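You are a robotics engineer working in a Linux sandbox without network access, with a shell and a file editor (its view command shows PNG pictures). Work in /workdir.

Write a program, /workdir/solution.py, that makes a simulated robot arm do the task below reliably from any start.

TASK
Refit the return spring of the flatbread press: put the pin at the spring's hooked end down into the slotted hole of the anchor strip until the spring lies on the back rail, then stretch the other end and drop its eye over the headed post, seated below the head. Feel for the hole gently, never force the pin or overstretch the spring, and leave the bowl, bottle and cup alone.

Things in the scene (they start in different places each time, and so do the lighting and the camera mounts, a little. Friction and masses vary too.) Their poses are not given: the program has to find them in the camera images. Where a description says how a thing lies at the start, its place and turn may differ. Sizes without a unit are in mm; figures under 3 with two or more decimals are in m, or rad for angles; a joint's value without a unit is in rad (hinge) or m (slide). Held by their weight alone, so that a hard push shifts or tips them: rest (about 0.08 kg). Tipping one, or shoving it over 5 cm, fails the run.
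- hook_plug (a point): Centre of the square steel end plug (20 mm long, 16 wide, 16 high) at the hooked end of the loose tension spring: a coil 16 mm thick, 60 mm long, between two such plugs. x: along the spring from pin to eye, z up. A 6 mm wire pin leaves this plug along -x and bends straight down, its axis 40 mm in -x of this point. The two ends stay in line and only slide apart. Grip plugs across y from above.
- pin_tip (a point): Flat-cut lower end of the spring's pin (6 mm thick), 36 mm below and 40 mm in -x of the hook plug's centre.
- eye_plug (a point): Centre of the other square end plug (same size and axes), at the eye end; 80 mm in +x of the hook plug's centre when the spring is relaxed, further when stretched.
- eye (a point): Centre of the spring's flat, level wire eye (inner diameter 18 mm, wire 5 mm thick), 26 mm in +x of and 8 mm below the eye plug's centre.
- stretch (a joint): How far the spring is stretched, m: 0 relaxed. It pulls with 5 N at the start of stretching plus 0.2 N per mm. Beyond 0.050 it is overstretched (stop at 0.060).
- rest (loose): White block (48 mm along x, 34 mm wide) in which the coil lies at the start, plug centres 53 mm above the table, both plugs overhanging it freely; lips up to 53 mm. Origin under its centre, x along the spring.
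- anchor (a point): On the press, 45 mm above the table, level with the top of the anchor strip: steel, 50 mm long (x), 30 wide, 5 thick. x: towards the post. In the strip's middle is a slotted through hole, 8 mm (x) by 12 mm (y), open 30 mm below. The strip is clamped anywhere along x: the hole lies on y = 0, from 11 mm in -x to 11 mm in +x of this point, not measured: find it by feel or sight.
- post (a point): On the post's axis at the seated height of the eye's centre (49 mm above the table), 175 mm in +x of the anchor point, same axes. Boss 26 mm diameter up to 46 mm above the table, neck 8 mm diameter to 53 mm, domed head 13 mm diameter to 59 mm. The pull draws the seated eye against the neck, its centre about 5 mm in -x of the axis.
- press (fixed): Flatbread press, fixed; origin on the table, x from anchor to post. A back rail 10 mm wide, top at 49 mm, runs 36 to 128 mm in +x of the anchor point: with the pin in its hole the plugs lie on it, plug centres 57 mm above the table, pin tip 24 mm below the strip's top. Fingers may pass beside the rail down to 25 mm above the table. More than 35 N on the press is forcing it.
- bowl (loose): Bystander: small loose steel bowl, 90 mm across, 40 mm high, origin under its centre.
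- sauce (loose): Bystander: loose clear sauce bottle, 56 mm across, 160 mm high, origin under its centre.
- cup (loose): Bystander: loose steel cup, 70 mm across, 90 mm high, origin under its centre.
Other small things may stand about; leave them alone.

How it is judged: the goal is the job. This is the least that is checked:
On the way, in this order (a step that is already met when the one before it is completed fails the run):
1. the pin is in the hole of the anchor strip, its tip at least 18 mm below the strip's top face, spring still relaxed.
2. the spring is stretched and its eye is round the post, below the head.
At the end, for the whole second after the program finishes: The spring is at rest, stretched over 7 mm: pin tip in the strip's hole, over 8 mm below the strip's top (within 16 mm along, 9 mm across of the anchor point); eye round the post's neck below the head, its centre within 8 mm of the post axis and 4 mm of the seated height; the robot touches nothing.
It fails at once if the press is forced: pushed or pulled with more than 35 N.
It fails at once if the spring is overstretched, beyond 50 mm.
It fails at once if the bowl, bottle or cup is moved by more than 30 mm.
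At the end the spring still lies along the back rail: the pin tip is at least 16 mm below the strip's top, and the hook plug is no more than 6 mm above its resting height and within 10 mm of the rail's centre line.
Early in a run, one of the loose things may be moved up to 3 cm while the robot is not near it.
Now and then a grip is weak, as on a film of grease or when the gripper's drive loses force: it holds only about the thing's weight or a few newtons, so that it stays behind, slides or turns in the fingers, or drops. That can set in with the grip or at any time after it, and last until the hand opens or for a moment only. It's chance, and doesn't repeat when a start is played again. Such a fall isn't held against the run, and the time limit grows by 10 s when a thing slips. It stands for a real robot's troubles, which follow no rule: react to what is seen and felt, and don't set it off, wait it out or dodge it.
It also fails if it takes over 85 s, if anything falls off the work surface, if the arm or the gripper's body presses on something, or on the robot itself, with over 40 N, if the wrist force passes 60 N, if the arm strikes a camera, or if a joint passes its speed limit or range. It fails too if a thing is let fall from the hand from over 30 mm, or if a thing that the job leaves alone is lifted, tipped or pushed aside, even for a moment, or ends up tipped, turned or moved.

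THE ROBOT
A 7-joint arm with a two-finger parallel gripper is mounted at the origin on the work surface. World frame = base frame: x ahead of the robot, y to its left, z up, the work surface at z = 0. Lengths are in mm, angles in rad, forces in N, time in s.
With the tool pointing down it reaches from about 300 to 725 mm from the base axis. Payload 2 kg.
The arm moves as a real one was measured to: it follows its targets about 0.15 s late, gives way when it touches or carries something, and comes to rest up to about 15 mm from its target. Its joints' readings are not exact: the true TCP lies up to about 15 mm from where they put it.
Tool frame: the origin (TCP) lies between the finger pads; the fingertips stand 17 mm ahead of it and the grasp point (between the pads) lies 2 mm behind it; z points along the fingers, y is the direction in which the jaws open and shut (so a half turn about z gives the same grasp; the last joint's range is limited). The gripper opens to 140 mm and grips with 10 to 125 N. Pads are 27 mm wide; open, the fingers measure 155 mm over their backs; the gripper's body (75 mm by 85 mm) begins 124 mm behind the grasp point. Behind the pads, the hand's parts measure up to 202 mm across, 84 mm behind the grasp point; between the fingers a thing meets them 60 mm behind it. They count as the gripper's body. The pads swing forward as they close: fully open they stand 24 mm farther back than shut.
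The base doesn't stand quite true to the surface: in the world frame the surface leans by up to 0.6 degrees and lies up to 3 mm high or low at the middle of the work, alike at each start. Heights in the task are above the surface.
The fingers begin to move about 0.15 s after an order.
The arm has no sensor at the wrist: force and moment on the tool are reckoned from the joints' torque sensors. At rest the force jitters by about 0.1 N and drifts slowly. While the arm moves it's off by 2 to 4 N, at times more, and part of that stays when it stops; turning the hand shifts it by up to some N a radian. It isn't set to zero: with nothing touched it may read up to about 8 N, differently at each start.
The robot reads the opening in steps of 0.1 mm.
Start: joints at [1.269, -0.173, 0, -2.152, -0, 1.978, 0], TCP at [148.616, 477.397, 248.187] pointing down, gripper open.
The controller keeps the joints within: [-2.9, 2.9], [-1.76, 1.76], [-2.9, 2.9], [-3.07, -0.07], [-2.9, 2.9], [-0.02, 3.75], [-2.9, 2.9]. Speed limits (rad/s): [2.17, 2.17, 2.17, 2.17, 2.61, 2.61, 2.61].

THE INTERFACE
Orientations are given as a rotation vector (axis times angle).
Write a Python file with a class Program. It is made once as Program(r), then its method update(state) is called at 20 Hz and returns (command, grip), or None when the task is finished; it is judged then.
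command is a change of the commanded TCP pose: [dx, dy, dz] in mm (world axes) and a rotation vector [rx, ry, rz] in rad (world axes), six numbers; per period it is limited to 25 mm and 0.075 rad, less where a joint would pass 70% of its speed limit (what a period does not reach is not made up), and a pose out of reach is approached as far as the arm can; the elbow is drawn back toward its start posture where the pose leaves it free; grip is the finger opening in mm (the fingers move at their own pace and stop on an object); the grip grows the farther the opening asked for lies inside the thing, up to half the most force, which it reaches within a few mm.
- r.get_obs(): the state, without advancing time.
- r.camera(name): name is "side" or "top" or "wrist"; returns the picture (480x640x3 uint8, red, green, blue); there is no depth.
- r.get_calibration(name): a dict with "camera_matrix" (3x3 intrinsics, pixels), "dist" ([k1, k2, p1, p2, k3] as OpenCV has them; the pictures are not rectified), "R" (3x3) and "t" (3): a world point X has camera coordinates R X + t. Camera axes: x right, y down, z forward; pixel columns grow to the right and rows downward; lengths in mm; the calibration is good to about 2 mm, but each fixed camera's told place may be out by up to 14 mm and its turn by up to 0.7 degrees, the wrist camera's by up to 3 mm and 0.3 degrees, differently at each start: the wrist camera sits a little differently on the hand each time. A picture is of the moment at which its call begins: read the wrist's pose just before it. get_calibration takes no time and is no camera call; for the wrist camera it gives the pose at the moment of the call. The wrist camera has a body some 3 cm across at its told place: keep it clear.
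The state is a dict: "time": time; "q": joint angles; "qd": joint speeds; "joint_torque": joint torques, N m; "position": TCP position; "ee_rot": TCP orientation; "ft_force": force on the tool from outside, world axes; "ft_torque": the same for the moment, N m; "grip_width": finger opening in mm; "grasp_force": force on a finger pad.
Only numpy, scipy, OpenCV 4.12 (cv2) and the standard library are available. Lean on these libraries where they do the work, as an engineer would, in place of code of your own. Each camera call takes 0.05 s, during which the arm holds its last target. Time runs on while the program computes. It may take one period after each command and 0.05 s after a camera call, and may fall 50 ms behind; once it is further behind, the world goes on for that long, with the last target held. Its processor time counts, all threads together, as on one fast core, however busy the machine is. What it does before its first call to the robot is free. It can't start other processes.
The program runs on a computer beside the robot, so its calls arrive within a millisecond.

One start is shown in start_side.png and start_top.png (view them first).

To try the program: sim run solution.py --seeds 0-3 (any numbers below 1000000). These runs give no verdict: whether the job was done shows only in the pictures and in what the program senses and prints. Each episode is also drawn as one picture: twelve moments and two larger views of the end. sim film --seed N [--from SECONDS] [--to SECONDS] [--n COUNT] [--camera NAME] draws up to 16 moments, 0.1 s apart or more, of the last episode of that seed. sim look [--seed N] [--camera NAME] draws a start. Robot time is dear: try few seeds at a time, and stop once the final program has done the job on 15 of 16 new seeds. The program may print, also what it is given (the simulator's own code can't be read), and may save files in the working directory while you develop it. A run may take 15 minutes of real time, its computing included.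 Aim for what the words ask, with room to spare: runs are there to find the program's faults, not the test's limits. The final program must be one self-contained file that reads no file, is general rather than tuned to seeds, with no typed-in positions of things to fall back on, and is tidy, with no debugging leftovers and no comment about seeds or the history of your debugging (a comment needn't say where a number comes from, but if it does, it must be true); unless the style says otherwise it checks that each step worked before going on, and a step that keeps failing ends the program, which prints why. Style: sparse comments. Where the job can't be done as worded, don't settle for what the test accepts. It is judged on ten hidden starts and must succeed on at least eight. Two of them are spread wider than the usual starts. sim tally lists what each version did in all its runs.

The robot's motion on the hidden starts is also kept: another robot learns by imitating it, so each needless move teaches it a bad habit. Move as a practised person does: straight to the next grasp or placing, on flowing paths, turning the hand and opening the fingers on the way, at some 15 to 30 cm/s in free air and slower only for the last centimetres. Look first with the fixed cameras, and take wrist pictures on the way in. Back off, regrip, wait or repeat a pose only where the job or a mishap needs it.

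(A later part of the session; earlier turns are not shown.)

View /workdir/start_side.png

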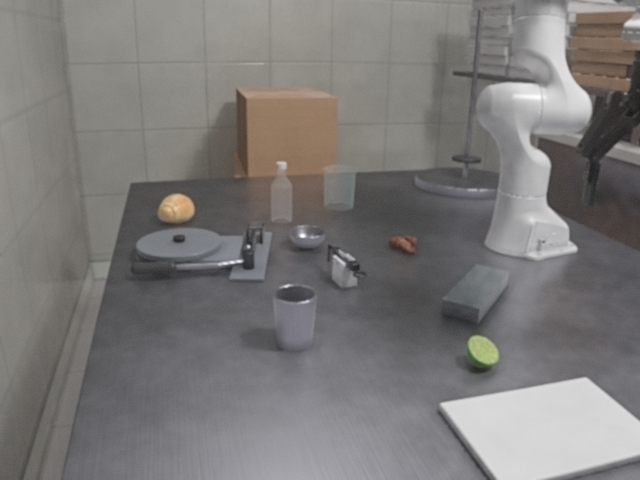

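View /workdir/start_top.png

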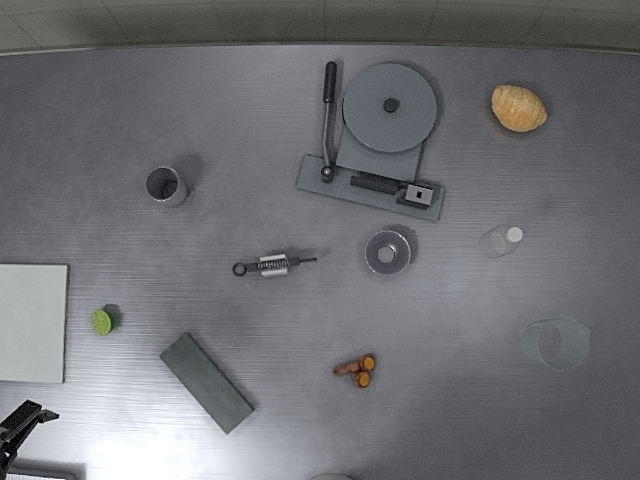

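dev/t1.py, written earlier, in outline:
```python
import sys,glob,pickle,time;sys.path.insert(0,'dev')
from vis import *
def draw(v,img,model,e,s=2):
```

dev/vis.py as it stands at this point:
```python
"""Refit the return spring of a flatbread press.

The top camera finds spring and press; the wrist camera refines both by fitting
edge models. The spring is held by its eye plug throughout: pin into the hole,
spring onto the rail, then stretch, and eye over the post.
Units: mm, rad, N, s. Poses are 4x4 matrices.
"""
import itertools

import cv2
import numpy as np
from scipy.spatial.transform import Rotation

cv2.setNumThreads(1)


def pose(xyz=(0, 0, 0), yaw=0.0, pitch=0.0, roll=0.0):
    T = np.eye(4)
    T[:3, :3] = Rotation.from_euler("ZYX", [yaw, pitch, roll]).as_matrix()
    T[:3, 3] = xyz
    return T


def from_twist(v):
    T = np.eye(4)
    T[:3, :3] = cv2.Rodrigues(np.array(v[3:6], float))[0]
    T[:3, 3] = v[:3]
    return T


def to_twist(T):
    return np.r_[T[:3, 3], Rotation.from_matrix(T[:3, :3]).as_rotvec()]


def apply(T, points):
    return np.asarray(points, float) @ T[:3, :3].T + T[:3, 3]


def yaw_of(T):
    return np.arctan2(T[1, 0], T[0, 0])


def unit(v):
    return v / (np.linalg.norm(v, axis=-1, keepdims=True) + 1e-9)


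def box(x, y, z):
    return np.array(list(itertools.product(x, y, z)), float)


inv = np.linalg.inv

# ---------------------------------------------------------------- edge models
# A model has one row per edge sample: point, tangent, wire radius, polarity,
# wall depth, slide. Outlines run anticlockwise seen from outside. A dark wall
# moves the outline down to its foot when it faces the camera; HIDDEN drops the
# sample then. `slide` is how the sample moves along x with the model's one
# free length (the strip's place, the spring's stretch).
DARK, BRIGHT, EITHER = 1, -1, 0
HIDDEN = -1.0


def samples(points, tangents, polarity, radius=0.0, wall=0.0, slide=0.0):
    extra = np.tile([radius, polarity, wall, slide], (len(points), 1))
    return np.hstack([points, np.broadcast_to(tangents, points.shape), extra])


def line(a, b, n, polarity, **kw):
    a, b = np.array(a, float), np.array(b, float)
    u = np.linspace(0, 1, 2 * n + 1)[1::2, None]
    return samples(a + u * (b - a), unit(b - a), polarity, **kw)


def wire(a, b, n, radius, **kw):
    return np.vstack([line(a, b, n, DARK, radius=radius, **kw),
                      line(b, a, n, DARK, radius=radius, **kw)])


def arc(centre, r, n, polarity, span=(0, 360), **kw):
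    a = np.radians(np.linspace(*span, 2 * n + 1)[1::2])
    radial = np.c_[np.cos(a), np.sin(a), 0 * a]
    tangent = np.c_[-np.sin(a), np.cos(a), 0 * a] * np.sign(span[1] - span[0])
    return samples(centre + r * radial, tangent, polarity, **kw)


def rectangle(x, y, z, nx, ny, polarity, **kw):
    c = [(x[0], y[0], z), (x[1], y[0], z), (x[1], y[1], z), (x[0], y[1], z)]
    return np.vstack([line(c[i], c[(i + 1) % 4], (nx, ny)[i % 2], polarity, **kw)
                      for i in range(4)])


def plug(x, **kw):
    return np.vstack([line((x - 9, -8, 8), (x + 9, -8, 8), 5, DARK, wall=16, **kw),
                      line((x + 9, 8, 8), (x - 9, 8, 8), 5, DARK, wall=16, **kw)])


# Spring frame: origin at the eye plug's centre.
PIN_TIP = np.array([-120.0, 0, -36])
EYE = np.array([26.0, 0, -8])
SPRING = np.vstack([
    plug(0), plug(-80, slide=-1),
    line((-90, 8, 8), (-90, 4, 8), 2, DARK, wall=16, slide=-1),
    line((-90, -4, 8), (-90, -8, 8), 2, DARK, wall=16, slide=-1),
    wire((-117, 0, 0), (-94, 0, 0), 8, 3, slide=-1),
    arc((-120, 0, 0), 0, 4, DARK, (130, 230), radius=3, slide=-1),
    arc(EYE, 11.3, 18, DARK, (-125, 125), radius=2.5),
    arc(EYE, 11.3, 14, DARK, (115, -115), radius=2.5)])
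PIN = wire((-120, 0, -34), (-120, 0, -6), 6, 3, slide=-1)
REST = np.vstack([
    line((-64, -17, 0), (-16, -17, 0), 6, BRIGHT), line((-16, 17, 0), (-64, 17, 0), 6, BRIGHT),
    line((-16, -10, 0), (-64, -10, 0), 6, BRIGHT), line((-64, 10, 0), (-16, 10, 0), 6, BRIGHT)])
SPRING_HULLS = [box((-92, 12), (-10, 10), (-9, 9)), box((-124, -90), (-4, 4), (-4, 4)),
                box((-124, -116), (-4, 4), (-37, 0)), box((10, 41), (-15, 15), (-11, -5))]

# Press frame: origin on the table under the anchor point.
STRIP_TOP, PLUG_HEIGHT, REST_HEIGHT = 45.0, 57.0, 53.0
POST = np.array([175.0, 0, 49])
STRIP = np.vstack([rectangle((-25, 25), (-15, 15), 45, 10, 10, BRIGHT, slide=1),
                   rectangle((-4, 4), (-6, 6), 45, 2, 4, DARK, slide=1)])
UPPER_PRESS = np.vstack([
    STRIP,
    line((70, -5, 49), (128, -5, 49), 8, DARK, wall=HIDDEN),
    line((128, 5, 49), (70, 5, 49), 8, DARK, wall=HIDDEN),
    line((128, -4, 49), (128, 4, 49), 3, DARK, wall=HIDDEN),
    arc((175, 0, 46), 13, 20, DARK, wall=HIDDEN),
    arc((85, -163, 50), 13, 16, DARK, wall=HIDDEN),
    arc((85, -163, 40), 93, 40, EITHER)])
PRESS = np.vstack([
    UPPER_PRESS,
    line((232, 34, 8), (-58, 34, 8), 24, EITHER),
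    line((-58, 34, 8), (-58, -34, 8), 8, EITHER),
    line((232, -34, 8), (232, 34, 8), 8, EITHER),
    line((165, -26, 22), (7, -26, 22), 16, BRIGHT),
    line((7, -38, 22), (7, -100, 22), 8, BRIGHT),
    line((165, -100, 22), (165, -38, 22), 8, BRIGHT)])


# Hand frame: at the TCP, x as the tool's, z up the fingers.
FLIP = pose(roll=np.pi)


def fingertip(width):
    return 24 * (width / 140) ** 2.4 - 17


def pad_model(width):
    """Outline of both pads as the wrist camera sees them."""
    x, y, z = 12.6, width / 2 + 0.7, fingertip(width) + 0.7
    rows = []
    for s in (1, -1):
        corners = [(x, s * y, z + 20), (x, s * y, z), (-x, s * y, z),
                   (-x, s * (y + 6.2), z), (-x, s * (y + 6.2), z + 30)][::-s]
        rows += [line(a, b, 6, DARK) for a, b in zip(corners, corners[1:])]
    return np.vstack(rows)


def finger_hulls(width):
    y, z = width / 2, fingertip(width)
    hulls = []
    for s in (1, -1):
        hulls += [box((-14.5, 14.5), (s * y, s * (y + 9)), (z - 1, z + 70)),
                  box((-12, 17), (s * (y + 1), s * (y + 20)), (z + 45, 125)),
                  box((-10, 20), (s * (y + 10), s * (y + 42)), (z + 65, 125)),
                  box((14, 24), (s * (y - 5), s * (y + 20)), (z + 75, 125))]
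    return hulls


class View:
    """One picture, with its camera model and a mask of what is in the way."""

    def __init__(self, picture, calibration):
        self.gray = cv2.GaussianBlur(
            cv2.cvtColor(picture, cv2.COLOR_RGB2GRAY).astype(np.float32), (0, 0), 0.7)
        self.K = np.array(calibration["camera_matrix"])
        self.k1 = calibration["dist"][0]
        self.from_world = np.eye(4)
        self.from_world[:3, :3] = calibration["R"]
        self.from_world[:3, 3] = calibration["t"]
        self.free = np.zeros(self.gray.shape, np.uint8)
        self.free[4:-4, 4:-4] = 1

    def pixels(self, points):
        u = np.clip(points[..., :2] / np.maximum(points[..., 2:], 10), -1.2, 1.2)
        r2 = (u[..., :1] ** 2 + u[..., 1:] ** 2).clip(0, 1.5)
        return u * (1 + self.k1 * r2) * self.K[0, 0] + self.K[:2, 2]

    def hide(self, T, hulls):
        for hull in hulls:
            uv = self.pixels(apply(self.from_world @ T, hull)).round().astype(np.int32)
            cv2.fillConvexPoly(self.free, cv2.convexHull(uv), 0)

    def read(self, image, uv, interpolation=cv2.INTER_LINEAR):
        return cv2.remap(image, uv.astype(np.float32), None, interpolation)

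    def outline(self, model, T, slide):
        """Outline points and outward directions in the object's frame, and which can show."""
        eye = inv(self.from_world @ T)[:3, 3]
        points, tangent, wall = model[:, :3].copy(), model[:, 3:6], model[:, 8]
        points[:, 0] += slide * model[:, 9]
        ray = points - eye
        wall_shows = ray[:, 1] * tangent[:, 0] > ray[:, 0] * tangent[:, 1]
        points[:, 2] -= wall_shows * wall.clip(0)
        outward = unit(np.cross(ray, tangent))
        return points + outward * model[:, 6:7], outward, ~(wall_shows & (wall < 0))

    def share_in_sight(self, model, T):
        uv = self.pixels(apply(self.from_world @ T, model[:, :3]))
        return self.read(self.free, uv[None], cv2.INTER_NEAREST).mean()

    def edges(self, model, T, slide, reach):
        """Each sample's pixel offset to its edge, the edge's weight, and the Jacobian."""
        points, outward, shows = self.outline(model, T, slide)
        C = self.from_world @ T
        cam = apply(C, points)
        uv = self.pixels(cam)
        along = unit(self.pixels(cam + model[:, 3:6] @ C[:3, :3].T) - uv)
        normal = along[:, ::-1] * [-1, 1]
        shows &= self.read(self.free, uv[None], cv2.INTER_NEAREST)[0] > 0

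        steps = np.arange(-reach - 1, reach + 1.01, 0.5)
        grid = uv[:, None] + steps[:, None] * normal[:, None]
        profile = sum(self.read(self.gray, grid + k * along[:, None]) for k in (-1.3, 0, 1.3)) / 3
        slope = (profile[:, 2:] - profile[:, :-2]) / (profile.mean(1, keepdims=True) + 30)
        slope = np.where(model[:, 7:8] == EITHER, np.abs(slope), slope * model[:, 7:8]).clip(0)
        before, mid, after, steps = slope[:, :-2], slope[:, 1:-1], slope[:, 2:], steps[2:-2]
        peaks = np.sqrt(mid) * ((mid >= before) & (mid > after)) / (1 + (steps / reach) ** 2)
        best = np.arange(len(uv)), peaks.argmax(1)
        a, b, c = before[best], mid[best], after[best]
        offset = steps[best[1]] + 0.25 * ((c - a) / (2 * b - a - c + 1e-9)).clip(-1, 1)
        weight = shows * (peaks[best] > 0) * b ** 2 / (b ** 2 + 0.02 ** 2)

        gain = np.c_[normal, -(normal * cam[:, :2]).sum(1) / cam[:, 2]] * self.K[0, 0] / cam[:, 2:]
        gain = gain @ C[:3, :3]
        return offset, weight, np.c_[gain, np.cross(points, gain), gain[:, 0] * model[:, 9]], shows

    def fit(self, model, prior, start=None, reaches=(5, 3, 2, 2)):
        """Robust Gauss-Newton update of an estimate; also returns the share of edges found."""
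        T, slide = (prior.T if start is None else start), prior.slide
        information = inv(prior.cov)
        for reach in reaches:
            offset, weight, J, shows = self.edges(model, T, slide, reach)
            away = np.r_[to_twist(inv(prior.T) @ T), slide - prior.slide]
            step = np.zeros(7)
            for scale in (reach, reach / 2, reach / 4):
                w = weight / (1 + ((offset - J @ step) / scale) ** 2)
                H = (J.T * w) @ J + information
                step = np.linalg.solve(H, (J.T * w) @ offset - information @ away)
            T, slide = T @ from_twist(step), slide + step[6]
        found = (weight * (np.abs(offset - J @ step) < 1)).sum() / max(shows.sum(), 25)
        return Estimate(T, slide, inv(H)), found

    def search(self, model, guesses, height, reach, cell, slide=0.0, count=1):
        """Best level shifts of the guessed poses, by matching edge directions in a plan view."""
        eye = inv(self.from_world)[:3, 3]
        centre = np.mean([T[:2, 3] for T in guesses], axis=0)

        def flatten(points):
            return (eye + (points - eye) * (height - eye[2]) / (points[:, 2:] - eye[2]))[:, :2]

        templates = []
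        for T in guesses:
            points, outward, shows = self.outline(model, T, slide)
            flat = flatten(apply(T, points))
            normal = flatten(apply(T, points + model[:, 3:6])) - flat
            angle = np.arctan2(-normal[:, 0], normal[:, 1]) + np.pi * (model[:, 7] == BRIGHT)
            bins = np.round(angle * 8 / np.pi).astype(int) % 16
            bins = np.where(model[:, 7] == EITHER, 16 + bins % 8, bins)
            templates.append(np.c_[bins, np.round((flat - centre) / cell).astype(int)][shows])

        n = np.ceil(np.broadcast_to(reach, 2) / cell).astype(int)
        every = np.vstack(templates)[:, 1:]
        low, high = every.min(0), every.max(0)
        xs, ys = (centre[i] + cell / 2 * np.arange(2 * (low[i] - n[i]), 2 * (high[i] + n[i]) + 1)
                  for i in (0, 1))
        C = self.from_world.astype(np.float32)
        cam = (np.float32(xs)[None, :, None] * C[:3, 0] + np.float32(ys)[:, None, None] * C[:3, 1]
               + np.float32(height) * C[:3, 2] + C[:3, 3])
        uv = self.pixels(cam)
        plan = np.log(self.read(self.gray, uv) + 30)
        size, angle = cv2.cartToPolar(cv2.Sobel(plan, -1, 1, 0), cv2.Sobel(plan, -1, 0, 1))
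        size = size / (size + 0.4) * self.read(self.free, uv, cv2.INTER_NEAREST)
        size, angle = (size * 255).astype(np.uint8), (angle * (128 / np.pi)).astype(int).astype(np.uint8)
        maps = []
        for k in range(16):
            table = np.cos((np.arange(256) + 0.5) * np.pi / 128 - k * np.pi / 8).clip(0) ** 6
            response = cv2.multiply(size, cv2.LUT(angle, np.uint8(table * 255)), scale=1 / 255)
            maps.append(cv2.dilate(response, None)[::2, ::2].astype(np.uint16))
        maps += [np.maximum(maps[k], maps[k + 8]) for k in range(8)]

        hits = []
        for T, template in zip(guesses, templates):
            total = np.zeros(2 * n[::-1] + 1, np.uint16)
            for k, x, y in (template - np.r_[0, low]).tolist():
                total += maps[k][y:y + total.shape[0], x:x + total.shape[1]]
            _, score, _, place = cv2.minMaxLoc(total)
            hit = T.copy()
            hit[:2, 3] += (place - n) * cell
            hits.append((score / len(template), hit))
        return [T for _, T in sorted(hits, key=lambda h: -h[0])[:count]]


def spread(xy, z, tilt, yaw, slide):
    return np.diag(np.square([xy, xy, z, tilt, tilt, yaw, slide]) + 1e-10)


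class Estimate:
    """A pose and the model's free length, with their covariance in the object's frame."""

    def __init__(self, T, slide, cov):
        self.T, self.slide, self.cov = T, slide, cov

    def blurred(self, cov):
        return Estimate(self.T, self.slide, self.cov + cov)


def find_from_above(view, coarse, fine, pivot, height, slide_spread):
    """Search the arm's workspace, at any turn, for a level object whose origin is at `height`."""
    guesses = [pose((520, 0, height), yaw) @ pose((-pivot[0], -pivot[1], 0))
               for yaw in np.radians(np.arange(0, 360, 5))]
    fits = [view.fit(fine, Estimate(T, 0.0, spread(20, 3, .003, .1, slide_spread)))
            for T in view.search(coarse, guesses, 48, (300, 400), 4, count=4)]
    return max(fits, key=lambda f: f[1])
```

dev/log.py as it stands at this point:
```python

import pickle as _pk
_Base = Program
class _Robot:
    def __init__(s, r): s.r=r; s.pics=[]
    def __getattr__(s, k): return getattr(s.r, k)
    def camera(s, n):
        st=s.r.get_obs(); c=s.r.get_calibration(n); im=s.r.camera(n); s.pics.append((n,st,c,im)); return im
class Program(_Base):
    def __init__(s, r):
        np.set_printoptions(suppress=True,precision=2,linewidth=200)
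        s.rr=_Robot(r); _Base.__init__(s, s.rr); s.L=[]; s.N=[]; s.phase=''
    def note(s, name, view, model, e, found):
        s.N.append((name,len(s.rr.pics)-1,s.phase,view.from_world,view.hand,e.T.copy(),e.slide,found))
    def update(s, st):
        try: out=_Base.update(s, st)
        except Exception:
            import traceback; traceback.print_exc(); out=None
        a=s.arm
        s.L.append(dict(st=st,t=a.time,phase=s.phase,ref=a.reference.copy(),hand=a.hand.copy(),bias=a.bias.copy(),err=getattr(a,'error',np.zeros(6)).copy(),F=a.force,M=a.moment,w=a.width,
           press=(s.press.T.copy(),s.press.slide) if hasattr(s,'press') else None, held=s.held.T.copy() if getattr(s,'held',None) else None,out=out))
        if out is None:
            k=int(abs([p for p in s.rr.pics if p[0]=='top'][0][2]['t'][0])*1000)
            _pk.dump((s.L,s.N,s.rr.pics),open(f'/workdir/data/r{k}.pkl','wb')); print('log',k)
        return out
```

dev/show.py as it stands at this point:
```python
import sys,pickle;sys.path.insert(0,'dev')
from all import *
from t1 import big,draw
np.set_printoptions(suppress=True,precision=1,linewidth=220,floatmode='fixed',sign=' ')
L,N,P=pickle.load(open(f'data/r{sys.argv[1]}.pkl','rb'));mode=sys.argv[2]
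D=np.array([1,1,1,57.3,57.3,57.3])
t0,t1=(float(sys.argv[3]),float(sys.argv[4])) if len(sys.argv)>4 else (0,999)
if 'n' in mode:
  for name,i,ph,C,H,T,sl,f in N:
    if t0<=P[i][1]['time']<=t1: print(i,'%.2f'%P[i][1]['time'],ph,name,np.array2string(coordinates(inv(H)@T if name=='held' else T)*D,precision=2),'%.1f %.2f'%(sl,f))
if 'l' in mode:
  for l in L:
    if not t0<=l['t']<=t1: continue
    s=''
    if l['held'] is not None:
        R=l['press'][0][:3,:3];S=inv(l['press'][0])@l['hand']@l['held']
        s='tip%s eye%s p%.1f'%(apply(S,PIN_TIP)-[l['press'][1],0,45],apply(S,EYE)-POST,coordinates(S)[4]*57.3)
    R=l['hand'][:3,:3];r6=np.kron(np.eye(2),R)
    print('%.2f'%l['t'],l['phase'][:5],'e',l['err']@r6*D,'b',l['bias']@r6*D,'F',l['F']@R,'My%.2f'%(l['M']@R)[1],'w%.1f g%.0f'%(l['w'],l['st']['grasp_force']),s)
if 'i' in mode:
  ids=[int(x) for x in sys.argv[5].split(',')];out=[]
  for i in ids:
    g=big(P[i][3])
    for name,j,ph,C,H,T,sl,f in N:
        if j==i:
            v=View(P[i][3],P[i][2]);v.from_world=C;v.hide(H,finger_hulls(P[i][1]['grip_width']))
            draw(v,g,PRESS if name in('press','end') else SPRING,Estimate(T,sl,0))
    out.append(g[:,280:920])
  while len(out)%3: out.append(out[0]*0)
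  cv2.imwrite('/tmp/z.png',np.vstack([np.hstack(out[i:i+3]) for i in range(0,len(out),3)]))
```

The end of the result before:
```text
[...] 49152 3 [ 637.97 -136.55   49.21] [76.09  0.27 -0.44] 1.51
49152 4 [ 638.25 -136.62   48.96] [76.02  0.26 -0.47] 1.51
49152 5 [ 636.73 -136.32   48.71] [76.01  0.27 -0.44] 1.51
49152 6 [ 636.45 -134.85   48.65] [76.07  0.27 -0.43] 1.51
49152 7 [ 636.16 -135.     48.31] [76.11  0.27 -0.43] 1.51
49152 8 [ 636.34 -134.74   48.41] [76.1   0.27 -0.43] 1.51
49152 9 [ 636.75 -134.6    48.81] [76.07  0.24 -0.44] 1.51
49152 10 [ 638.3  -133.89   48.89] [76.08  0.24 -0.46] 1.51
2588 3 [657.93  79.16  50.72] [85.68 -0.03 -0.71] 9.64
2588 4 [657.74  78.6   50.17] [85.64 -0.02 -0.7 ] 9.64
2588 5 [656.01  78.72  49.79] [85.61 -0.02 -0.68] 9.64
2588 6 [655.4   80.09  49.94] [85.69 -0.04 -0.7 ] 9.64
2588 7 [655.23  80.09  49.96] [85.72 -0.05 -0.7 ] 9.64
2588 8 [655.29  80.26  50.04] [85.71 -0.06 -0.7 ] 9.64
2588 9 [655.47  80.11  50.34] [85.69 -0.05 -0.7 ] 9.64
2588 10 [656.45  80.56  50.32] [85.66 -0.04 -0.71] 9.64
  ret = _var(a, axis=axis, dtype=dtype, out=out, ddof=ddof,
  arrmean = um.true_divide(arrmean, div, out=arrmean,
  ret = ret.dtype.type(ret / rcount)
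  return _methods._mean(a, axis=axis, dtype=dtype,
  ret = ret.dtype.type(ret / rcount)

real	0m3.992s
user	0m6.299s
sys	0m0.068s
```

```bash
cd /workdir; python3 - <<'E'
s=open('dev/vis.py').read()
a=s.index("def plug(");b=s.index("# Hand frame")
s=s[:a]+'''def plug(x, **kw):
    return np.vstack([line((x - 9, -8, 8), (x + 9, -8, 8), 5, DARK, wall=16, **kw),
                      line((x + 9, 8, 8), (x - 9, 8, 8), 5, DARK, wall=16, **kw)])


# Spring frame: origin at the eye plug's centre.
PIN_TIP = np.array([-120.0, 0, -36])
EYE = np.array([26.0, 0, -8])
SPRING = np.vstack([
    plug(0), plug(-80, slide=-1),
    line((-90, 8, 8), (-90, 4, 8), 3, DARK, wall=16, slide=-1),
    line((-90, -4, 8), (-90, -8, 8), 3, DARK, wall=16, slide=-1),
    wire((-117, 0, 0), (-94, 0, 0), 8, 3, slide=-1),
    arc((-120, 0, 0), 0, 6, DARK, (130, 230), radius=3, slide=-1),
    arc(EYE, 11.3, 18, DARK, (-125, 125), radius=2.5),
    arc(EYE, 11.3, 14, DARK, (115, -115), radius=2.5)])
SPRING_ON_REST = np.vstack([
    SPRING,
    line((-64, -17, 0), (-16, -17, 0), 6, BRIGHT), line((-16, 17, 0), (-64, 17, 0), 6, BRIGHT),
    line((-16, -10, 0), (-64, -10, 0), 6, BRIGHT), line((-64, 10, 0), (-16, 10, 0), 6, BRIGHT)])


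def spring_hulls(stretch):
    pin = -120 - stretch
    ring = arc(EYE, 11.3, 12, DARK)[:, :3]
    bead = box((-2.6, 2.6), (-2.6, 2.6), (-2, 2))
    return [box((pin + 29, 11), (-9.5, 9.5), (-8, 8)), box((pin - 4, pin + 30), (-4, 4), (-3, 3)),
            box((pin - 4, pin + 4), (-4, 4), (-36, 0))] + [point + bead for point in ring]


# Press frame: origin on the table under the anchor point.
STRIP_TOP, PLUG_HEIGHT, REST_HEIGHT = 45.0, 57.0, 53.0
POST = np.array([175.0, 0, 49])
UPPER_PRESS = np.vstack([
    rectangle((-25.2, 25.2), (-15.3, 15.3), 45, 10, 14, BRIGHT, slide=1),
    rectangle((-4.65, 4.65), (-6.55, 6.55), 45, 2, 6, DARK, slide=1),
    line((60, -5, 49), (128, -5, 49), 8, DARK, wall=HIDDEN),
    line((128, 5, 49), (60, 5, 49), 8, DARK, wall=HIDDEN),
    line((128, -4, 49), (128, 4, 49), 3, DARK, wall=HIDDEN),
    arc((175, 0, 46), 13, 24, DARK, wall=HIDDEN),
    arc((85.2, -163.6, 52.5), 13.4, 16, DARK, wall=HIDDEN),
    arc((85.3, -165.5, 36), 94.4, 50, BRIGHT)])
PRESS = np.vstack([
    UPPER_PRESS,
    line((230.7, 34.4, 6), (-58, 34.4, 6), 24, EITHER),
    line((230.7, -30, 6), (230.7, 30, 6), 12, EITHER),
    line((165.6, -26.1, 19), (6.5, -26.1, 19), 16, BRIGHT),
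    line((6.5, -38, 19), (6.5, -100, 19), 8, BRIGHT),
    line((165.6, -100, 19), (165.6, -38, 19), 10, EITHER)])

'''+s[b:]
open('dev/vis.py','w').write(s)
E
cat > dev/ctl.py <<'E'


# -------------------------------------------------------------------- the arm
PERIOD = 0.05
LINKS = [pose((a, 0, 0), roll=twist * np.pi / 2) @ pose((0, 0, d)) for a, d, twist in (
    (0, .333, 0), (0, 0, -1), (0, .316, 1), (.0825, 0, 1), (-.0825, .384, -1), (0, 0, 1), (.088, 0, 1))]
FLANGE, TCP = 0.107, 0.3339
SPEED_LIMITS = np.array([2.17, 2.17, 2.17, 2.17, 2.61, 2.61, 2.61])
# How the arm gives way (SI units).
JOINT_STIFFNESS = np.diag([40, 30, 50, 25, 35, 25, 10])
FLANGE_STIFFNESS = np.diag([750, 750, 750, 15, 15, 15])
JOINT_FRICTION = np.array([.35, .65, .25, .5, .55, .6, .4])
TO_MM = np.array([1000, 1000, 1000, 1, 1, 1])
TRIM_LIMIT = np.array([25, 25, 15, .1, .1, .1])


def jacobians(q):
    """Jacobians of the flange and of the TCP, in SI units."""
    T, frames = np.eye(4), []
    for link, angle in zip(LINKS, q):
        T = T @ link @ from_twist([0, 0, 0, 0, 0, angle])
        frames.append(T)
    axes, origins = np.array(frames)[:, :3, 2], np.array(frames)[:, :3, 3]
    return [np.vstack([np.cross(axes, apply(T, (0, 0, d)) - origins).T, axes.T]) for d in (FLANGE, TCP)]


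def coordinates(T):
    return np.r_[T[:3, 3], Rotation.from_matrix(T[:3, :3]).as_euler("ZYX")]


def from_coordinates(c):
    return pose(c[:3], *c[3:])


def raised(T, dz):
    return pose((0, 0, dz)) @ T


def difference(A, B):
    """Shift and turn from B to A, in world axes."""
    return np.r_[A[:3, 3] - B[:3, 3], Rotation.from_matrix(A[:3, :3] @ B[:3, :3].T).as_rotvec()]


def displaced(T, step):
    moved = from_twist(np.r_[0, 0, 0, step[3:]]) @ T
    moved[:3, 3] = T[:3, 3] + step[:3]
    return moved


def ease(u):
    return (1 - np.cos(np.pi * min(max(u, 0), 1))) / 2


class Arm:
    """Makes the hand follow `reference`, allowing for lag, joint friction and a known load."""

    def __init__(self, state):
        self.sense(state)
        self.reference = coordinates(self.hand)
        self.asked, self.asked_at = self.reference.copy(), self.time
        self.expected, self.expected_rate = self.reference.copy(), np.zeros(6)
        self.sent, self.wanted = self.hand.copy(), self.hand.copy()
        self.trim, self.friction = np.zeros(6), np.zeros(7)
        self.focus = np.zeros(3)  # the point of the hand whose position counts
        self.load = np.zeros(3)
        self.opening = self.width

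    def sense(self, state):
        self.time, self.q = state["time"], state["q"]
        self.hand = from_twist(np.r_[state["position"], state["ee_rot"]]) @ FLIP
        self.force = np.array(state["ft_force"])
        self.width = state["grip_width"]

    def miss(self, T):
        """Where the focus point would be with the hand at T, from where it is, in T's axes."""
        return (apply(T, self.focus) - apply(self.hand, self.focus)) @ T[:3, :3]

    def command(self):
        dt = self.time - self.asked_at
        for _ in range(round(dt / 0.01)):
            self.expected_rate += 0.01 * (self.asked - self.expected - 0.145 * self.expected_rate) / 0.013
            self.expected += 0.01 * self.expected_rate
        self.asked, self.asked_at = self.reference.copy(), self.time

        # Feedback acts only on what the usual lag does not explain.
        lever = self.hand[:3, :3] @ self.focus
        self.error = error = difference(from_coordinates(self.expected), self.hand)
        error[:3] += np.cross(error[3:], lever)
        feedback = np.r_[error[:3].clip(-6, 6), 0.5 * error[3:]]
        feedback[:3] -= np.cross(feedback[3:], lever)
        self.trim = (self.trim + 3 * min(dt, 2 * PERIOD) * feedback).clip(-TRIM_LIMIT, TRIM_LIMIT)
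        wanted = displaced(from_coordinates(self.reference), self.trim)

        flange, tcp = jacobians(self.q)
        to_joints = np.linalg.pinv(tcp) / TO_MM
        turn = to_joints @ difference(wanted, self.wanted)
        self.wanted = wanted
        self.friction += (np.sign(turn) - self.friction) * (1 - np.exp(-np.abs(turn) / 0.004))
        torque = JOINT_FRICTION * self.friction - tcp[:3].T @ self.load
        stiffness = JOINT_STIFFNESS + flange.T @ FLANGE_STIFFNESS @ flange
        give = TO_MM * (tcp @ np.linalg.solve(stiffness, torque))

        step = difference(displaced(wanted, give + 0.4 * feedback), self.sent)
        step /= max(1, np.linalg.norm(step[:3]) / 24, np.linalg.norm(step[3:]) / 0.07,
                    np.abs(to_joints @ step / SPEED_LIMITS).max() / (0.62 * PERIOD))
        self.sent = displaced(self.sent, step)
        return step, self.opening

    def glide(self, *legs):
        """Set the reference along overlapping legs (goal function, start time, duration).

        The goals may drift. Yields, period by period, the time since the last leg ended.
        """
        start = self.reference.copy()
        points = [coordinates(goal()) for goal, _, _ in legs]
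        end = max(begin + duration for _, begin, duration in legs)
        for tick in itertools.count(1):
            self.reference, previous = start.copy(), start
            for point, (goal, begin, duration) in zip(points, legs):
                point += 0.4 * (coordinates(goal()) - point)
                self.reference += ease((tick * PERIOD - begin) / duration) * (point - previous)
                previous = point
            yield tick * PERIOD - end + 1e-6


class Descent:
    """A height that sinks smoothly towards a floor which may change."""

    def __init__(self, height):
        self.height, self.speed = height, 0.0

    def sink(self, floor, limit=200):
        gap = max(self.height - floor, 0)
        self.speed = min(self.speed + 500 * PERIOD, np.sqrt(450 * gap), gap / PERIOD, limit)
        self.height -= self.speed * PERIOD
        return self.height


# -------------------------------------------------------------------- the job
GRIP = pose((0.5, 0, 9.5))  # the hand in the spring's frame
OPEN, LIGHT, SHUT = 48, 14.5, 0
PIN_DEPTH = 24.0
PIVOT = 42.5  # height of the hole's middle, about which the pinned spring tilts
EYE_CLEAR = 66.0  # height at which the eye passes over the head
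ATTEMPTS = 5


class Mishap(Exception):
    """A step did not work; it is worth setting the spring down and gripping afresh."""


class GiveUp(Exception):
    """The job cannot go on."""


class Program:
    def __init__(self, r):
        self.r = r
        self.arm = None
        self.held = None
        self.pinned = False
        self.press_seen = False
        self.next_look = 0.0
        self.steps = self.job()

    def update(self, state):
        self.arm = self.arm or Arm(state)
        self.arm.sense(state)
        try:
            next(self.steps)
        except StopIteration:
            return None
        except GiveUp as reason:
            print("Stopped:", reason)
            return None
        return self.arm.command()

    def job(self):
        self.survey()
        for _ in range(ATTEMPTS):
            try:
                yield from self.pick()
                if not self.pinned:
                    yield from self.insert()
                yield from self.hook()
                yield from self.let_go()
                print("The spring is refitted.")
                return
            except Mishap as mishap:
                print(f"{self.arm.time:.1f} s: {mishap}")
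                yield from self.set_down()
        raise GiveUp(f"the spring is not fitted after {ATTEMPTS} attempts")

    # ---- looking

    def survey(self):
        """Find how the wrist camera sits from the pads, and spring and press from above."""
        arm = self.arm
        calibration = self.r.get_calibration("wrist")
        view = View(self.r.camera("wrist"), calibration)
        prior = Estimate(arm.hand, 0.0, spread(1.5, 1.5, .002, .003, 0))
        pads, found = view.fit(pad_model(arm.width), prior, reaches=(10, 6, 3, 2))
        self.mount = inv(arm.hand) @ pads.T if found > 0.4 else np.eye(4)

        view = View(self.r.camera("top"), self.r.get_calibration("top"))
        spring, spring_found = find_from_above(view, SPRING_ON_REST[::2], SPRING_ON_REST, (-40, 0), REST_HEIGHT, 0)
        press, press_found = find_from_above(view, UPPER_PRESS[::2], PRESS, (85, -60), 0, 8)
        if min(spring_found, press_found) < 0.5:
            raise GiveUp("the top camera does not show both spring and press")
        self.spring, self.press = spring.T, press
        arm.sense(self.r.get_obs())
        print('survey', to_twist(self.mount)[:3], found, spring_found, press_found, press.slide)

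    def wrist_view(self):
        arm = self.arm
        calibration, hand, width = self.r.get_calibration("wrist"), arm.hand, arm.width
        view = View(self.r.camera("wrist"), calibration)
        view.from_world = view.from_world @ hand @ self.mount @ inv(hand)
        view.hide(hand, finger_hulls(max(width, 15)))
        view.hand = hand
        arm.sense(self.r.get_obs())
        self.next_look = arm.time + 0.14
        return view, hand

    def look_due(self):
        return self.arm.time >= self.next_look

    def track_spring(self, seen):
        """Update the pose of the lying spring; returns whether its pose is known."""
        ends = apply(inv(self.arm.hand) @ self.spring, [(-100, 0, 0), (30, 0, 0)])
        if not self.look_due() or ends[:, 0].min() < -170 or np.abs(ends[:, 1]).max() > 110:
            return seen
        view, _ = self.wrist_view()
        tilt = 0.05 if self.pinned else 0.0005
        spring, found = view.fit(SPRING, Estimate(self.spring, 0.0, spread(3, 2, tilt, .02, 0)))
        if found < 0.7 or not seen:
            guesses = [raised(self.spring, z) for z in (-10, 0, 10)]
            T, = view.search((SPRING if self.pinned else SPRING_ON_REST)[::2], guesses, REST_HEIGHT, 64, 2)
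            spring, found = view.fit(SPRING, Estimate(T, 0.0, spread(10, 8, tilt, .06, 0)))
        self.note('spring', view, SPRING, spring, found)
        if found < 0.6 or view.share_in_sight(SPRING, spring.T) < 0.6:
            return False
        self.spring = spring.T
        return True

    def track_press(self, view):
        if view.share_in_sight(PRESS, self.press.T) < 0.2:
            return
        found = 0
        if self.press_seen:
            press, found = view.fit(PRESS, self.press.blurred(spread(1, .3, .0003, .002, 0)))
        if found < 0.5 and not self.pinned:
            guesses = [raised(self.press.T, z) for z in (-5, 0, 5)]
            T, = view.search(PRESS[::2], guesses, 40, 36, 2, self.press.slide)
            press, found = view.fit(PRESS, Estimate(T, self.press.slide, spread(10, 4, .006, .03, 1)))
        self.note('press', view, PRESS, press, found)
        if found > 0.5:
            self.press, self.press_seen = press, True

    def watch(self, stretch=None):
        """Check the grip and follow the press; a stretched spring is checked by feel alone."""
        if self.arm.width < 8:
            raise Mishap("the spring has left the fingers")
        if not self.look_due():
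            return
        view, hand = self.wrist_view()
        if stretch is None:
            self.check_held(view, hand)
        view.hide(hand @ self.held.T, spring_hulls(stretch or 0))
        self.track_press(view)

    def check_held(self, view, hand):
        loose = np.diag(np.square([3, .5, 1, .002, .1, .01, 1e-5]))
        free, found = view.fit(SPRING, Estimate(hand @ self.held.T, 0.0, loose), reaches=(8, 4, 2, 2))
        self.note('held', view, SPRING, free, found)
        slip = to_twist(inv(hand @ self.held.T) @ free.T)
        if found < 0.35 or abs(slip[0]) > 2 or abs(slip[4]) > 0.05:
            self.doubts += 1
            self.next_look = 0.0
            if self.doubts > 1:
                raise Mishap("the spring has moved in the fingers")
            return
        self.doubts = 0
        spring, found = view.fit(SPRING, Estimate(hand @ self.held.T, 0.0, self.held.cov), reaches=(2, 2))
        if found > 0.6:
            self.held = Estimate(inv(hand) @ spring.T, 0.0, spring.cov + spread(.05, .02, 0, .0005, 0))

    def note(self, *a):
        pass

    # ---- geometry

    def pinned_pose(self, lift=0.0, tilt=0.0, swing=0.0, stretch=0.0, aside=(0, 0)):
        """The spring with its pin in line with the hole, turned about the hole's middle."""
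        hole = (self.press.slide + aside[0], aside[1], PIVOT + lift)
        return self.press.T @ pose(hole, swing, -tilt) @ pose((120 + stretch, 0, PLUG_HEIGHT - PIVOT))

    def holding(self, spring):
        return spring @ inv(self.held.T)

    def eye_at(self, height, dx=0.0, dy=0.0):
        """Hand pose that stretches the pinned spring to bring its eye to the post."""
        run, rise = POST[0] + dx - self.press.slide, height - PIVOT
        above = PLUG_HEIGHT + EYE[2] - PIVOT
        length = np.sqrt(run ** 2 + rise ** 2 - above ** 2)
        tilt = np.arctan2(rise, run) - np.arctan2(above, length)
        return self.holding(self.pinned_pose(self.rail, tilt, dy / run, length - 146))

    def on_press(self, point, hand=None):
        """A point of the held spring in the press's frame."""
        return apply(inv(self.press.T) @ (self.arm.hand if hand is None else hand) @ self.held.T, point)

    def stretch(self, hand=None):
        return self.on_press(PIN_TIP + (0, 0, 21.5), hand)[0] - self.press.slide - 1

    # ---- moving

    def move(self, *legs, each=lambda: None):
        for overtime in self.arm.glide(*legs):
            yield
            each()
            if overtime >= 0:
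                return

    def move_to(self, T, duration):
        yield from self.move((lambda: T, 0, duration))

    def open_fingers(self):
        self.arm.opening = OPEN
        while self.arm.width < 26:
            yield

    def pick(self):
        self.phase = 'pick'
        arm = self.arm
        arm.opening, arm.focus = OPEN, np.zeros(3)
        told = self.spring

        def grasp():
            return self.spring @ GRIP

        hover = np.clip(arm.hand[2, 3] - grasp()[2, 3], 40, 85)
        descent, seen = Descent(hover), False
        duration = max(0.5, np.linalg.norm(arm.miss(raised(grasp(), hover))) / 190)
        for overtime in arm.glide((lambda: raised(grasp(), hover), 0, duration)):
            miss = arm.miss(grasp())
            floor = max(1.5 * (np.hypot(*miss[:2]) - 5), 0 if seen else 45)
            arm.reference[2] += descent.sink(floor) - hover
            yield
            if seen and descent.height < 1 and (np.abs(miss) < (1.2, 1.5, 2)).all():
                break
            if overtime > 5:
                raise GiveUp("the spring cannot be found or reached")
            seen = self.track_spring(seen)

        self.phase = 'close'
        arm.opening = SHUT
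        start, width = arm.time, arm.width
        while arm.time < start + 1 and (arm.width > OPEN - 10 or abs(arm.width - width) > 0.3):
            width = arm.width
            yield
        if not self.press_seen:
            self.press.T = pose(self.spring[:3, 3] - told[:3, 3]) @ self.press.T
        self.gripped_at = arm.hand
        held = coordinates(inv(arm.hand) @ self.spring) * (1, 0, 1, 0, 1, 0)
        self.held, self.doubts = Estimate(from_coordinates(held), 0.0, spread(1, 1, .002, .005, 0)), 0
        print('held', held, arm.width)
        if not 8 < arm.width < 18:
            raise Mishap("the fingers did not close on the plug")

    def insert(self):
        self.phase = 'carry'
        arm = self.arm
        arm.focus = apply(self.held.T, PIN_TIP)
        aside = np.zeros(2)
        trials = iter([(1.3, 0), (-1.3, 0), (2.6, 0), (-2.6, 0), (0, 3), (0, -3)])

        def goal(height=0.0):
            # With the strip far forward, the relaxed eye has to come down beside the post's head.
            gap = POST[0] - 146 - self.press.slide
            swing = np.sqrt(max(22 ** 2 - gap ** 2, 0)) / 146
            return self.holding(self.pinned_pose(PIN_DEPTH + height, 0, swing, 0, aside))

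        hover, lifted = 28, raised(arm.hand, 56)
        duration = max(0.9, np.linalg.norm(arm.miss(goal(hover))) / 160)
        legs = [(lambda: lifted, 0, 0.7), (lambda: goal(hover), 0.45, duration)]
        while True:
            descent, forces, aligned = Descent(hover), [], False
            for overtime in arm.glide(*legs):
                miss = arm.miss(goal())
                off = max(abs(miss[0]), abs(miss[1]) / 2.5) if self.press_seen else 10
                aligned = aligned or (descent.height < 6 and off < 0.45 + 0.15 * max(overtime - 1, 0))
                tip = self.on_press(PIN_TIP)[2] - STRIP_TOP
                if aligned:
                    self.phase = 'insert'
                    descent.sink(-PIN_DEPTH - 6, 40 if -20 < descent.height and tip < -3 else 14)
                else:
                    descent.sink(max(4, 2.5 * off) if overtime > -0.5 else hover)
                arm.reference[2] += descent.height - hover
                yield
                self.pinned = tip < -6
                if not aligned or tip > 2.5:
                    forces.append(arm.force[2])
                elif arm.force[2] > np.median(forces[-8:]) + 3.5:
                    break
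                if tip < -PIN_DEPTH - 4:
                    raise Mishap("the spring did not come to rest on the rail")
                if overtime > 9:
                    raise GiveUp("the pin cannot be brought over the hole")
                self.watch()
            tip = self.on_press(PIN_TIP)[2] - STRIP_TOP
            print('contact', arm.time, tip)
            if tip < -PIN_DEPTH + 4:
                self.rail = tip + PIN_DEPTH
                self.unloaded = np.median(forces[-8:])
                return
            if self.pinned:
                raise Mishap("the pin stopped short in the hole")
            shift = next(trials, None)
            if shift is None:
                raise Mishap("the pin does not find the hole")
            print(f"{arm.time:.1f} s: the pin met the strip; trying beside")
            self.phase = 'retry'
            hover, lifted = max(tip + 3, 4), raised(goal(max(tip + 3, 4)), 0)
            aside[:] = shift
            legs = [(lambda: lifted, 0, 0.25), (lambda: goal(hover), 0.2, 0.25)]

    def hook(self):
        self.phase = 'stretch'
        arm = self.arm
        arm.focus = apply(self.held.T, EYE)
        swing = yaw_of(inv(self.press.T) @ arm.hand @ self.held.T)
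        free = arm.force @ self.press.T[:3, 0]

        def pull():
            stretch = self.stretch(from_coordinates(arm.reference))
            arm.load = -self.press.T[:3, 0] * (5 * ease(stretch / 6) + 0.2 * max(stretch, 0))
            stretch = self.stretch()
            self.slack = self.slack + 1 if stretch > 12 and free - arm.force @ self.press.T[:3, 0] < 2.5 else 0
            if self.slack > 3:
                raise Mishap("the spring does not pull")
            if stretch > 46:
                raise Mishap("the spring is near its limit")
            self.watch(max(stretch, 0))

        self.slack = 0
        legs = [(lambda: self.holding(self.pinned_pose(self.rail, 0.115, swing)), 0, 0.6)]
        begin, duration = 0.45, 0.9
        for dx, dy in (0, 0), (-2, 0), (2, 0), (0, 2.5), (0, -2.5):
            for overtime in arm.glide(*legs, (lambda: self.eye_at(EYE_CLEAR, dx, dy), begin, duration)):
                yield
                pull()
                if overtime > 2 or overtime > 0 and np.hypot(*arm.miss(self.eye_at(EYE_CLEAR, dx, dy))[:2]) < 1:
                    break
            self.phase = 'drop'
            for overtime in arm.glide((lambda: self.eye_at(POST[2] - 2.5, dx, dy), 0, 1.0)):
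                yield
                pull()
                height = self.on_press(EYE)[2] - self.rail
                if arm.force[2] > self.unloaded + 5 or height < POST[2] - 1.5 or overtime > 0.6:
                    break
            print('drop', arm.time, height)
            if height < POST[2] + 3:
                break
            print(f"{arm.time:.1f} s: the eye met the head; trying beside")
            legs, begin, duration = [], 0, 0.5
        else:
            raise Mishap("the eye does not go over the post")

        self.phase = 'ease'
        load = arm.load
        for overtime in arm.glide((lambda: self.eye_at(height, -5), 0, 0.6)):
            arm.load = load * ease(-overtime / 0.4)
            yield
            if overtime > 0.1:
                break

    def let_go(self):
        self.phase = 'open'
        arm = self.arm
        yield from self.open_fingers()
        yield from self.move_to(raised(arm.hand, 55), 0.6)
        view, _ = self.wrist_view()
        stretch = POST[0] - 5 - 146 - self.press.slide - 1
        T = self.pinned_pose(self.rail, stretch=stretch + 1)
        spring, found = view.fit(SPRING, Estimate(T, stretch, spread(2, 2, .01, .01, 1)))
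        self.note('spring', view, SPRING, spring, found)
        print('final', found, apply(inv(self.press.T) @ spring.T, EYE) - POST, spring.slide)

    def set_down(self):
        self.phase = 'down'
        self.wrist_view()
        raise GiveUp('todo')
        yield
E
sed -i 's/bias=a.bias.copy()/bias=a.trim.copy()/;s/M=a.moment/M=st["ft_torque"]/;s/s.N=\[\]; s.phase=../s.N=[]; s.phase=""/' dev/log.py
sed -i "s/^from t1 import big,draw/from t1 import big,draw/" dev/show.py
cat dev/vis.py dev/ctl.py dev/log.py > dev/all.py; sim run dev/all.py --seeds 3;  python3 dev/show.py 1863 n; python3 dev/show.py 1863 l 1.5 20 | awk 'NR%2'
```

```text
seed 3: ran (5.73 s, 0.13 s of it while the program computed)
  peaks (forces smoothed over 0.04 s; joint_speed as a share of its limit): {'wrist_N': 3.41, 'joint_speed': 0.31}
  printed:
    Traceback (most recent call last):
      File "/workdir/dev/all.py", line 836, in update
        try: out=_Base.update(s, st)
                 ~~~~~~~~~~~~^^^^^^^
      File "/workdir/dev/all.py", line 496, in update
        next(self.steps)
        ~~~~^^^^^^^^^^^^
      File "/workdir/dev/all.py", line 510, in job
        yield from self.insert()
      File "/workdir/dev/all.py", line 736, in insert
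        self.watch()
        ~~~~~~~~~~^^
      File "/workdir/dev/all.py", line 596, in watch
        self.track_press(view)
        ~~~~~~~~~~~~~~~~^^^^^^
      File "/workdir/dev/all.py", line 582, in track_press
        self.note('press', view, PRESS, press, found)
                                        ^^^^^
    UnboundLocalError: cannot access local variable 'press' where it is not associated with a value
    survey [-0.29  0.27  1.54] 0.898180041273179 0.9914577197187764 0.8036496079240517 -9.720447916526641
    held [ 1.64  0.   -8.53 -0.   -0.01  0.  ] 12.535
    log 1863
seed 3 drawn, picture: /workdir/pics/film_20_3.png
1 run
2 2.38 pick spring [ 440.20   62.53   60.06   93.31    0.00    0.00] 0.0 0.82
3 2.58 pick spring [ 439.81   61.75   59.37   93.53    0.00    0.00] 0.0 0.83
4 2.78 pick spring [439.38  61.03  58.84  93.53   0.00  -0.00] 0.0 0.84
5 2.98 pick spring [438.43  61.21  58.32  93.65   0.00  -0.00] 0.0 0.93
6 3.18 pick spring [437.48  61.66  58.15  93.69   0.00  -0.00] 0.0 0.98
7 3.38 pick spring [436.96  62.26  58.12  93.78   0.00  -0.00] 0.0 0.94
8 3.58 pick spring [436.62  62.69  58.14  93.85   0.00  -0.00] 0.0 0.89
9 3.78 pick spring [436.40  62.95  58.17  93.88   0.00  -0.00] 0.0 0.90
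10 4.38 carry held [ 1.45 -0.29 -8.49 -0.48 -0.43 -0.01] 0.0 0.95
1.53 pick e [ 0.8  0.2 -0.5 -0.4 -0.3  0.7] b [-4.1 -1.6  0.5 -0.4 -1.1  0.8] F [ 0.7  0.1  0.2] My-0.04 w48.0 g0 
1.63 pick e [ 0.8 -1.2 -0.9 -0.4 -0.1  0.6] b [-3.9 -1.8  0.3 -0.5 -1.1  0.9] F [ 1.4  0.0  0.5] My-0.10 w48.0 g0 
1.73 pick e [ 1.0 -1.8 -0.8 -0.3  0.1  0.5] b [-3.6 -2.2  0.1 -0.5 -1.1  1.0] F [ 0.0 -1.2  1.0] My-0.02 w48.0 g0 
1.83 pick e [ 1.4 -1.8 -0.6 -0.3  0.3  0.5] b [-3.3 -2.6 -0.1 -0.6 -1.1  1.1] F [ 0.4 -0.3 -0.2] My0.01 w48.0 g0 
1.93 pick e [ 1.3 -1.7 -0.5 -0.2  0.6  0.4] b [-2.9 -3.1 -0.3 -0.6 -1.0  1.2] F [ 0.1  0.1 -0.2] My0.07 w48.0 g0 
2.03 pick e [ 0.7 -2.4 -1.1 -0.1  0.8  0.3] b [-2.7 -3.7 -0.5 -0.7 -0.9  1.2] F [ 0.7 -0.8 -0.5] My0.05 w48.0 g0 
2.13 pick e [-0.2 -3.3 -2.2  0.1  1.1  0.2] b [-2.8 -4.5 -1.1 -0.7 -0.7  1.2] F [-0.5  0.3 -0.1] My0.12 w48.0 g0 
2.23 pick e [-1.1 -3.6 -1.6  0.3  1.2  0.1] b [-3.2 -5.5 -1.7 -0.6 -0.5  1.3] F [ 1.5  1.0  1.1] My-0.04 w48.0 g0 
2.33 pick e [-1.2 -3.6  0.3  0.4  1.2 -0.0] b [-3.6 -6.6 -1.7 -0.6 -0.3  1.3] F [ 1.4  0.9  0.3] My-0.02 w48.0 g0 
2.48 pick e [ 2.2 -0.5  1.4  0.5  0.9 -0.3] b [-3.5 -7.1 -1.2 -0.5 -0.1  1.2] F [-2.2 -0.3 -1.2] My0.33 w48.0 g0 
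2.63 pick e [ 1.6 -2.0 -0.6  0.5  0.4 -0.6] b [-2.6 -7.8 -1.2 -0.4  0.0  1.1] F [-0.6  0.9  0.7] My0.17 w48.0 g0 
2.73 pick e [-2.2  0.0 -4.3  0.6  0.4 -0.7] b [-3.0 -7.8 -2.2 -0.3  0.1  1.0] F [ 0.5 -0.6  1.0] My0.03 w48.0 g0 
2.88 pick e [-2.4  0.7 -2.9  0.3  0.4 -0.8] b [-4.6 -7.5 -4.1 -0.2  0.2  0.8] F [-0.8 -0.5  1.1] My0.05 w48.0 g0 
3.03 pick e [ 3.1  0.6  1.1 -0.3 -0.0 -0.6] b [-3.7 -7.3 -3.9 -0.3  0.2  0.7] F [ 0.3 -1.1  0.5] My0.10 w48.0 g0 
3.13 pick e [ 4.6  1.5  2.8 -0.5 -0.2 -0.6] b [-2.4 -6.9 -3.1 -0.4  0.2  0.6] F [-2.1 -0.3  0.1] My0.23 w48.0 g0 
3.28 pick e [ 1.5  2.5  1.6 -0.4 -0.2 -0.5] b [-1.3 -5.8 -2.3 -0.5  0.1  0.5] F [ 0.8 -1.3  0.7] My-0.06 w48.0 g0 
3.43 pick e [-0.7  1.6  0.5 -0.4 -0.3 -0.4] b [-1.4 -5.0 -2.0 -0.6  0.1  0.4] F [ 0.2 -0.3  1.1] My-0.01 w48.0 g0 
3.53 pick e [ 0.1  0.6  1.1 -0.3 -0.2 -0.4] b [-1.5 -4.7 -1.7 -0.6  0.0  0.3] F [-0.2 -0.5  0.7] My0.02 w48.0 g0 
3.68 pick e [ 1.9  0.6  1.1 -0.2 -0.1 -0.3] b [-0.8 -4.5 -1.3 -0.7 -0.0  0.2] F [-1.0  0.2 -0.3] My0.12 w48.0 g0 
3.83 pick e [ 1.1  1.0  1.2 -0.1 -0.1 -0.2] b [-0.1 -4.1 -0.7 -0.7 -0.0  0.2] F [ 0.5 -0.3  0.2] My0.08 w48.0 g0 
3.93 close e [-0.3  0.9  1.2 -0.1 -0.2 -0.4] b [-0.1 -3.8 -0.4 -0.7 -0.0  0.1] F [ 0.1 -1.0 -0.2] My0.05 w48.0 g0 
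4.03 close e [-0.4  1.1  1.0 -0.1 -0.3 -0.5] b [-0.3 -3.5 -0.1 -0.7 -0.1  0.0] F [ 1.2 -0.6  0.3] My-0.07 w48.0 g0 
4.13 close e [ 0.9  1.2  1.1 -0.0 -0.3 -0.3] b [-0.1 -3.1  0.2 -0.7 -0.1 -0.0] F [-0.0 -0.2  0.7] My0.02 w38.1 g0 
4.23 close e [ 2.1  1.1  1.3 -0.0 -0.4 -0.2] b [ 0.5 -2.8  0.6 -0.7 -0.2 -0.1] F [ 0.6  1.6  5.3] My-0.05 w13.8 g36 
4.33 carry e [ 2.3  1.3  0.2  0.0 -0.4 -0.2] b [ 1.1 -2.4  0.8 -0.7 -0.2 -0.1] F [-0.6  0.7 -0.4] My0.09 w12.5 g63 tip[ 15.4 130.9 -27.1] eye[-23.4 134.2  -3.2] p0.0
```

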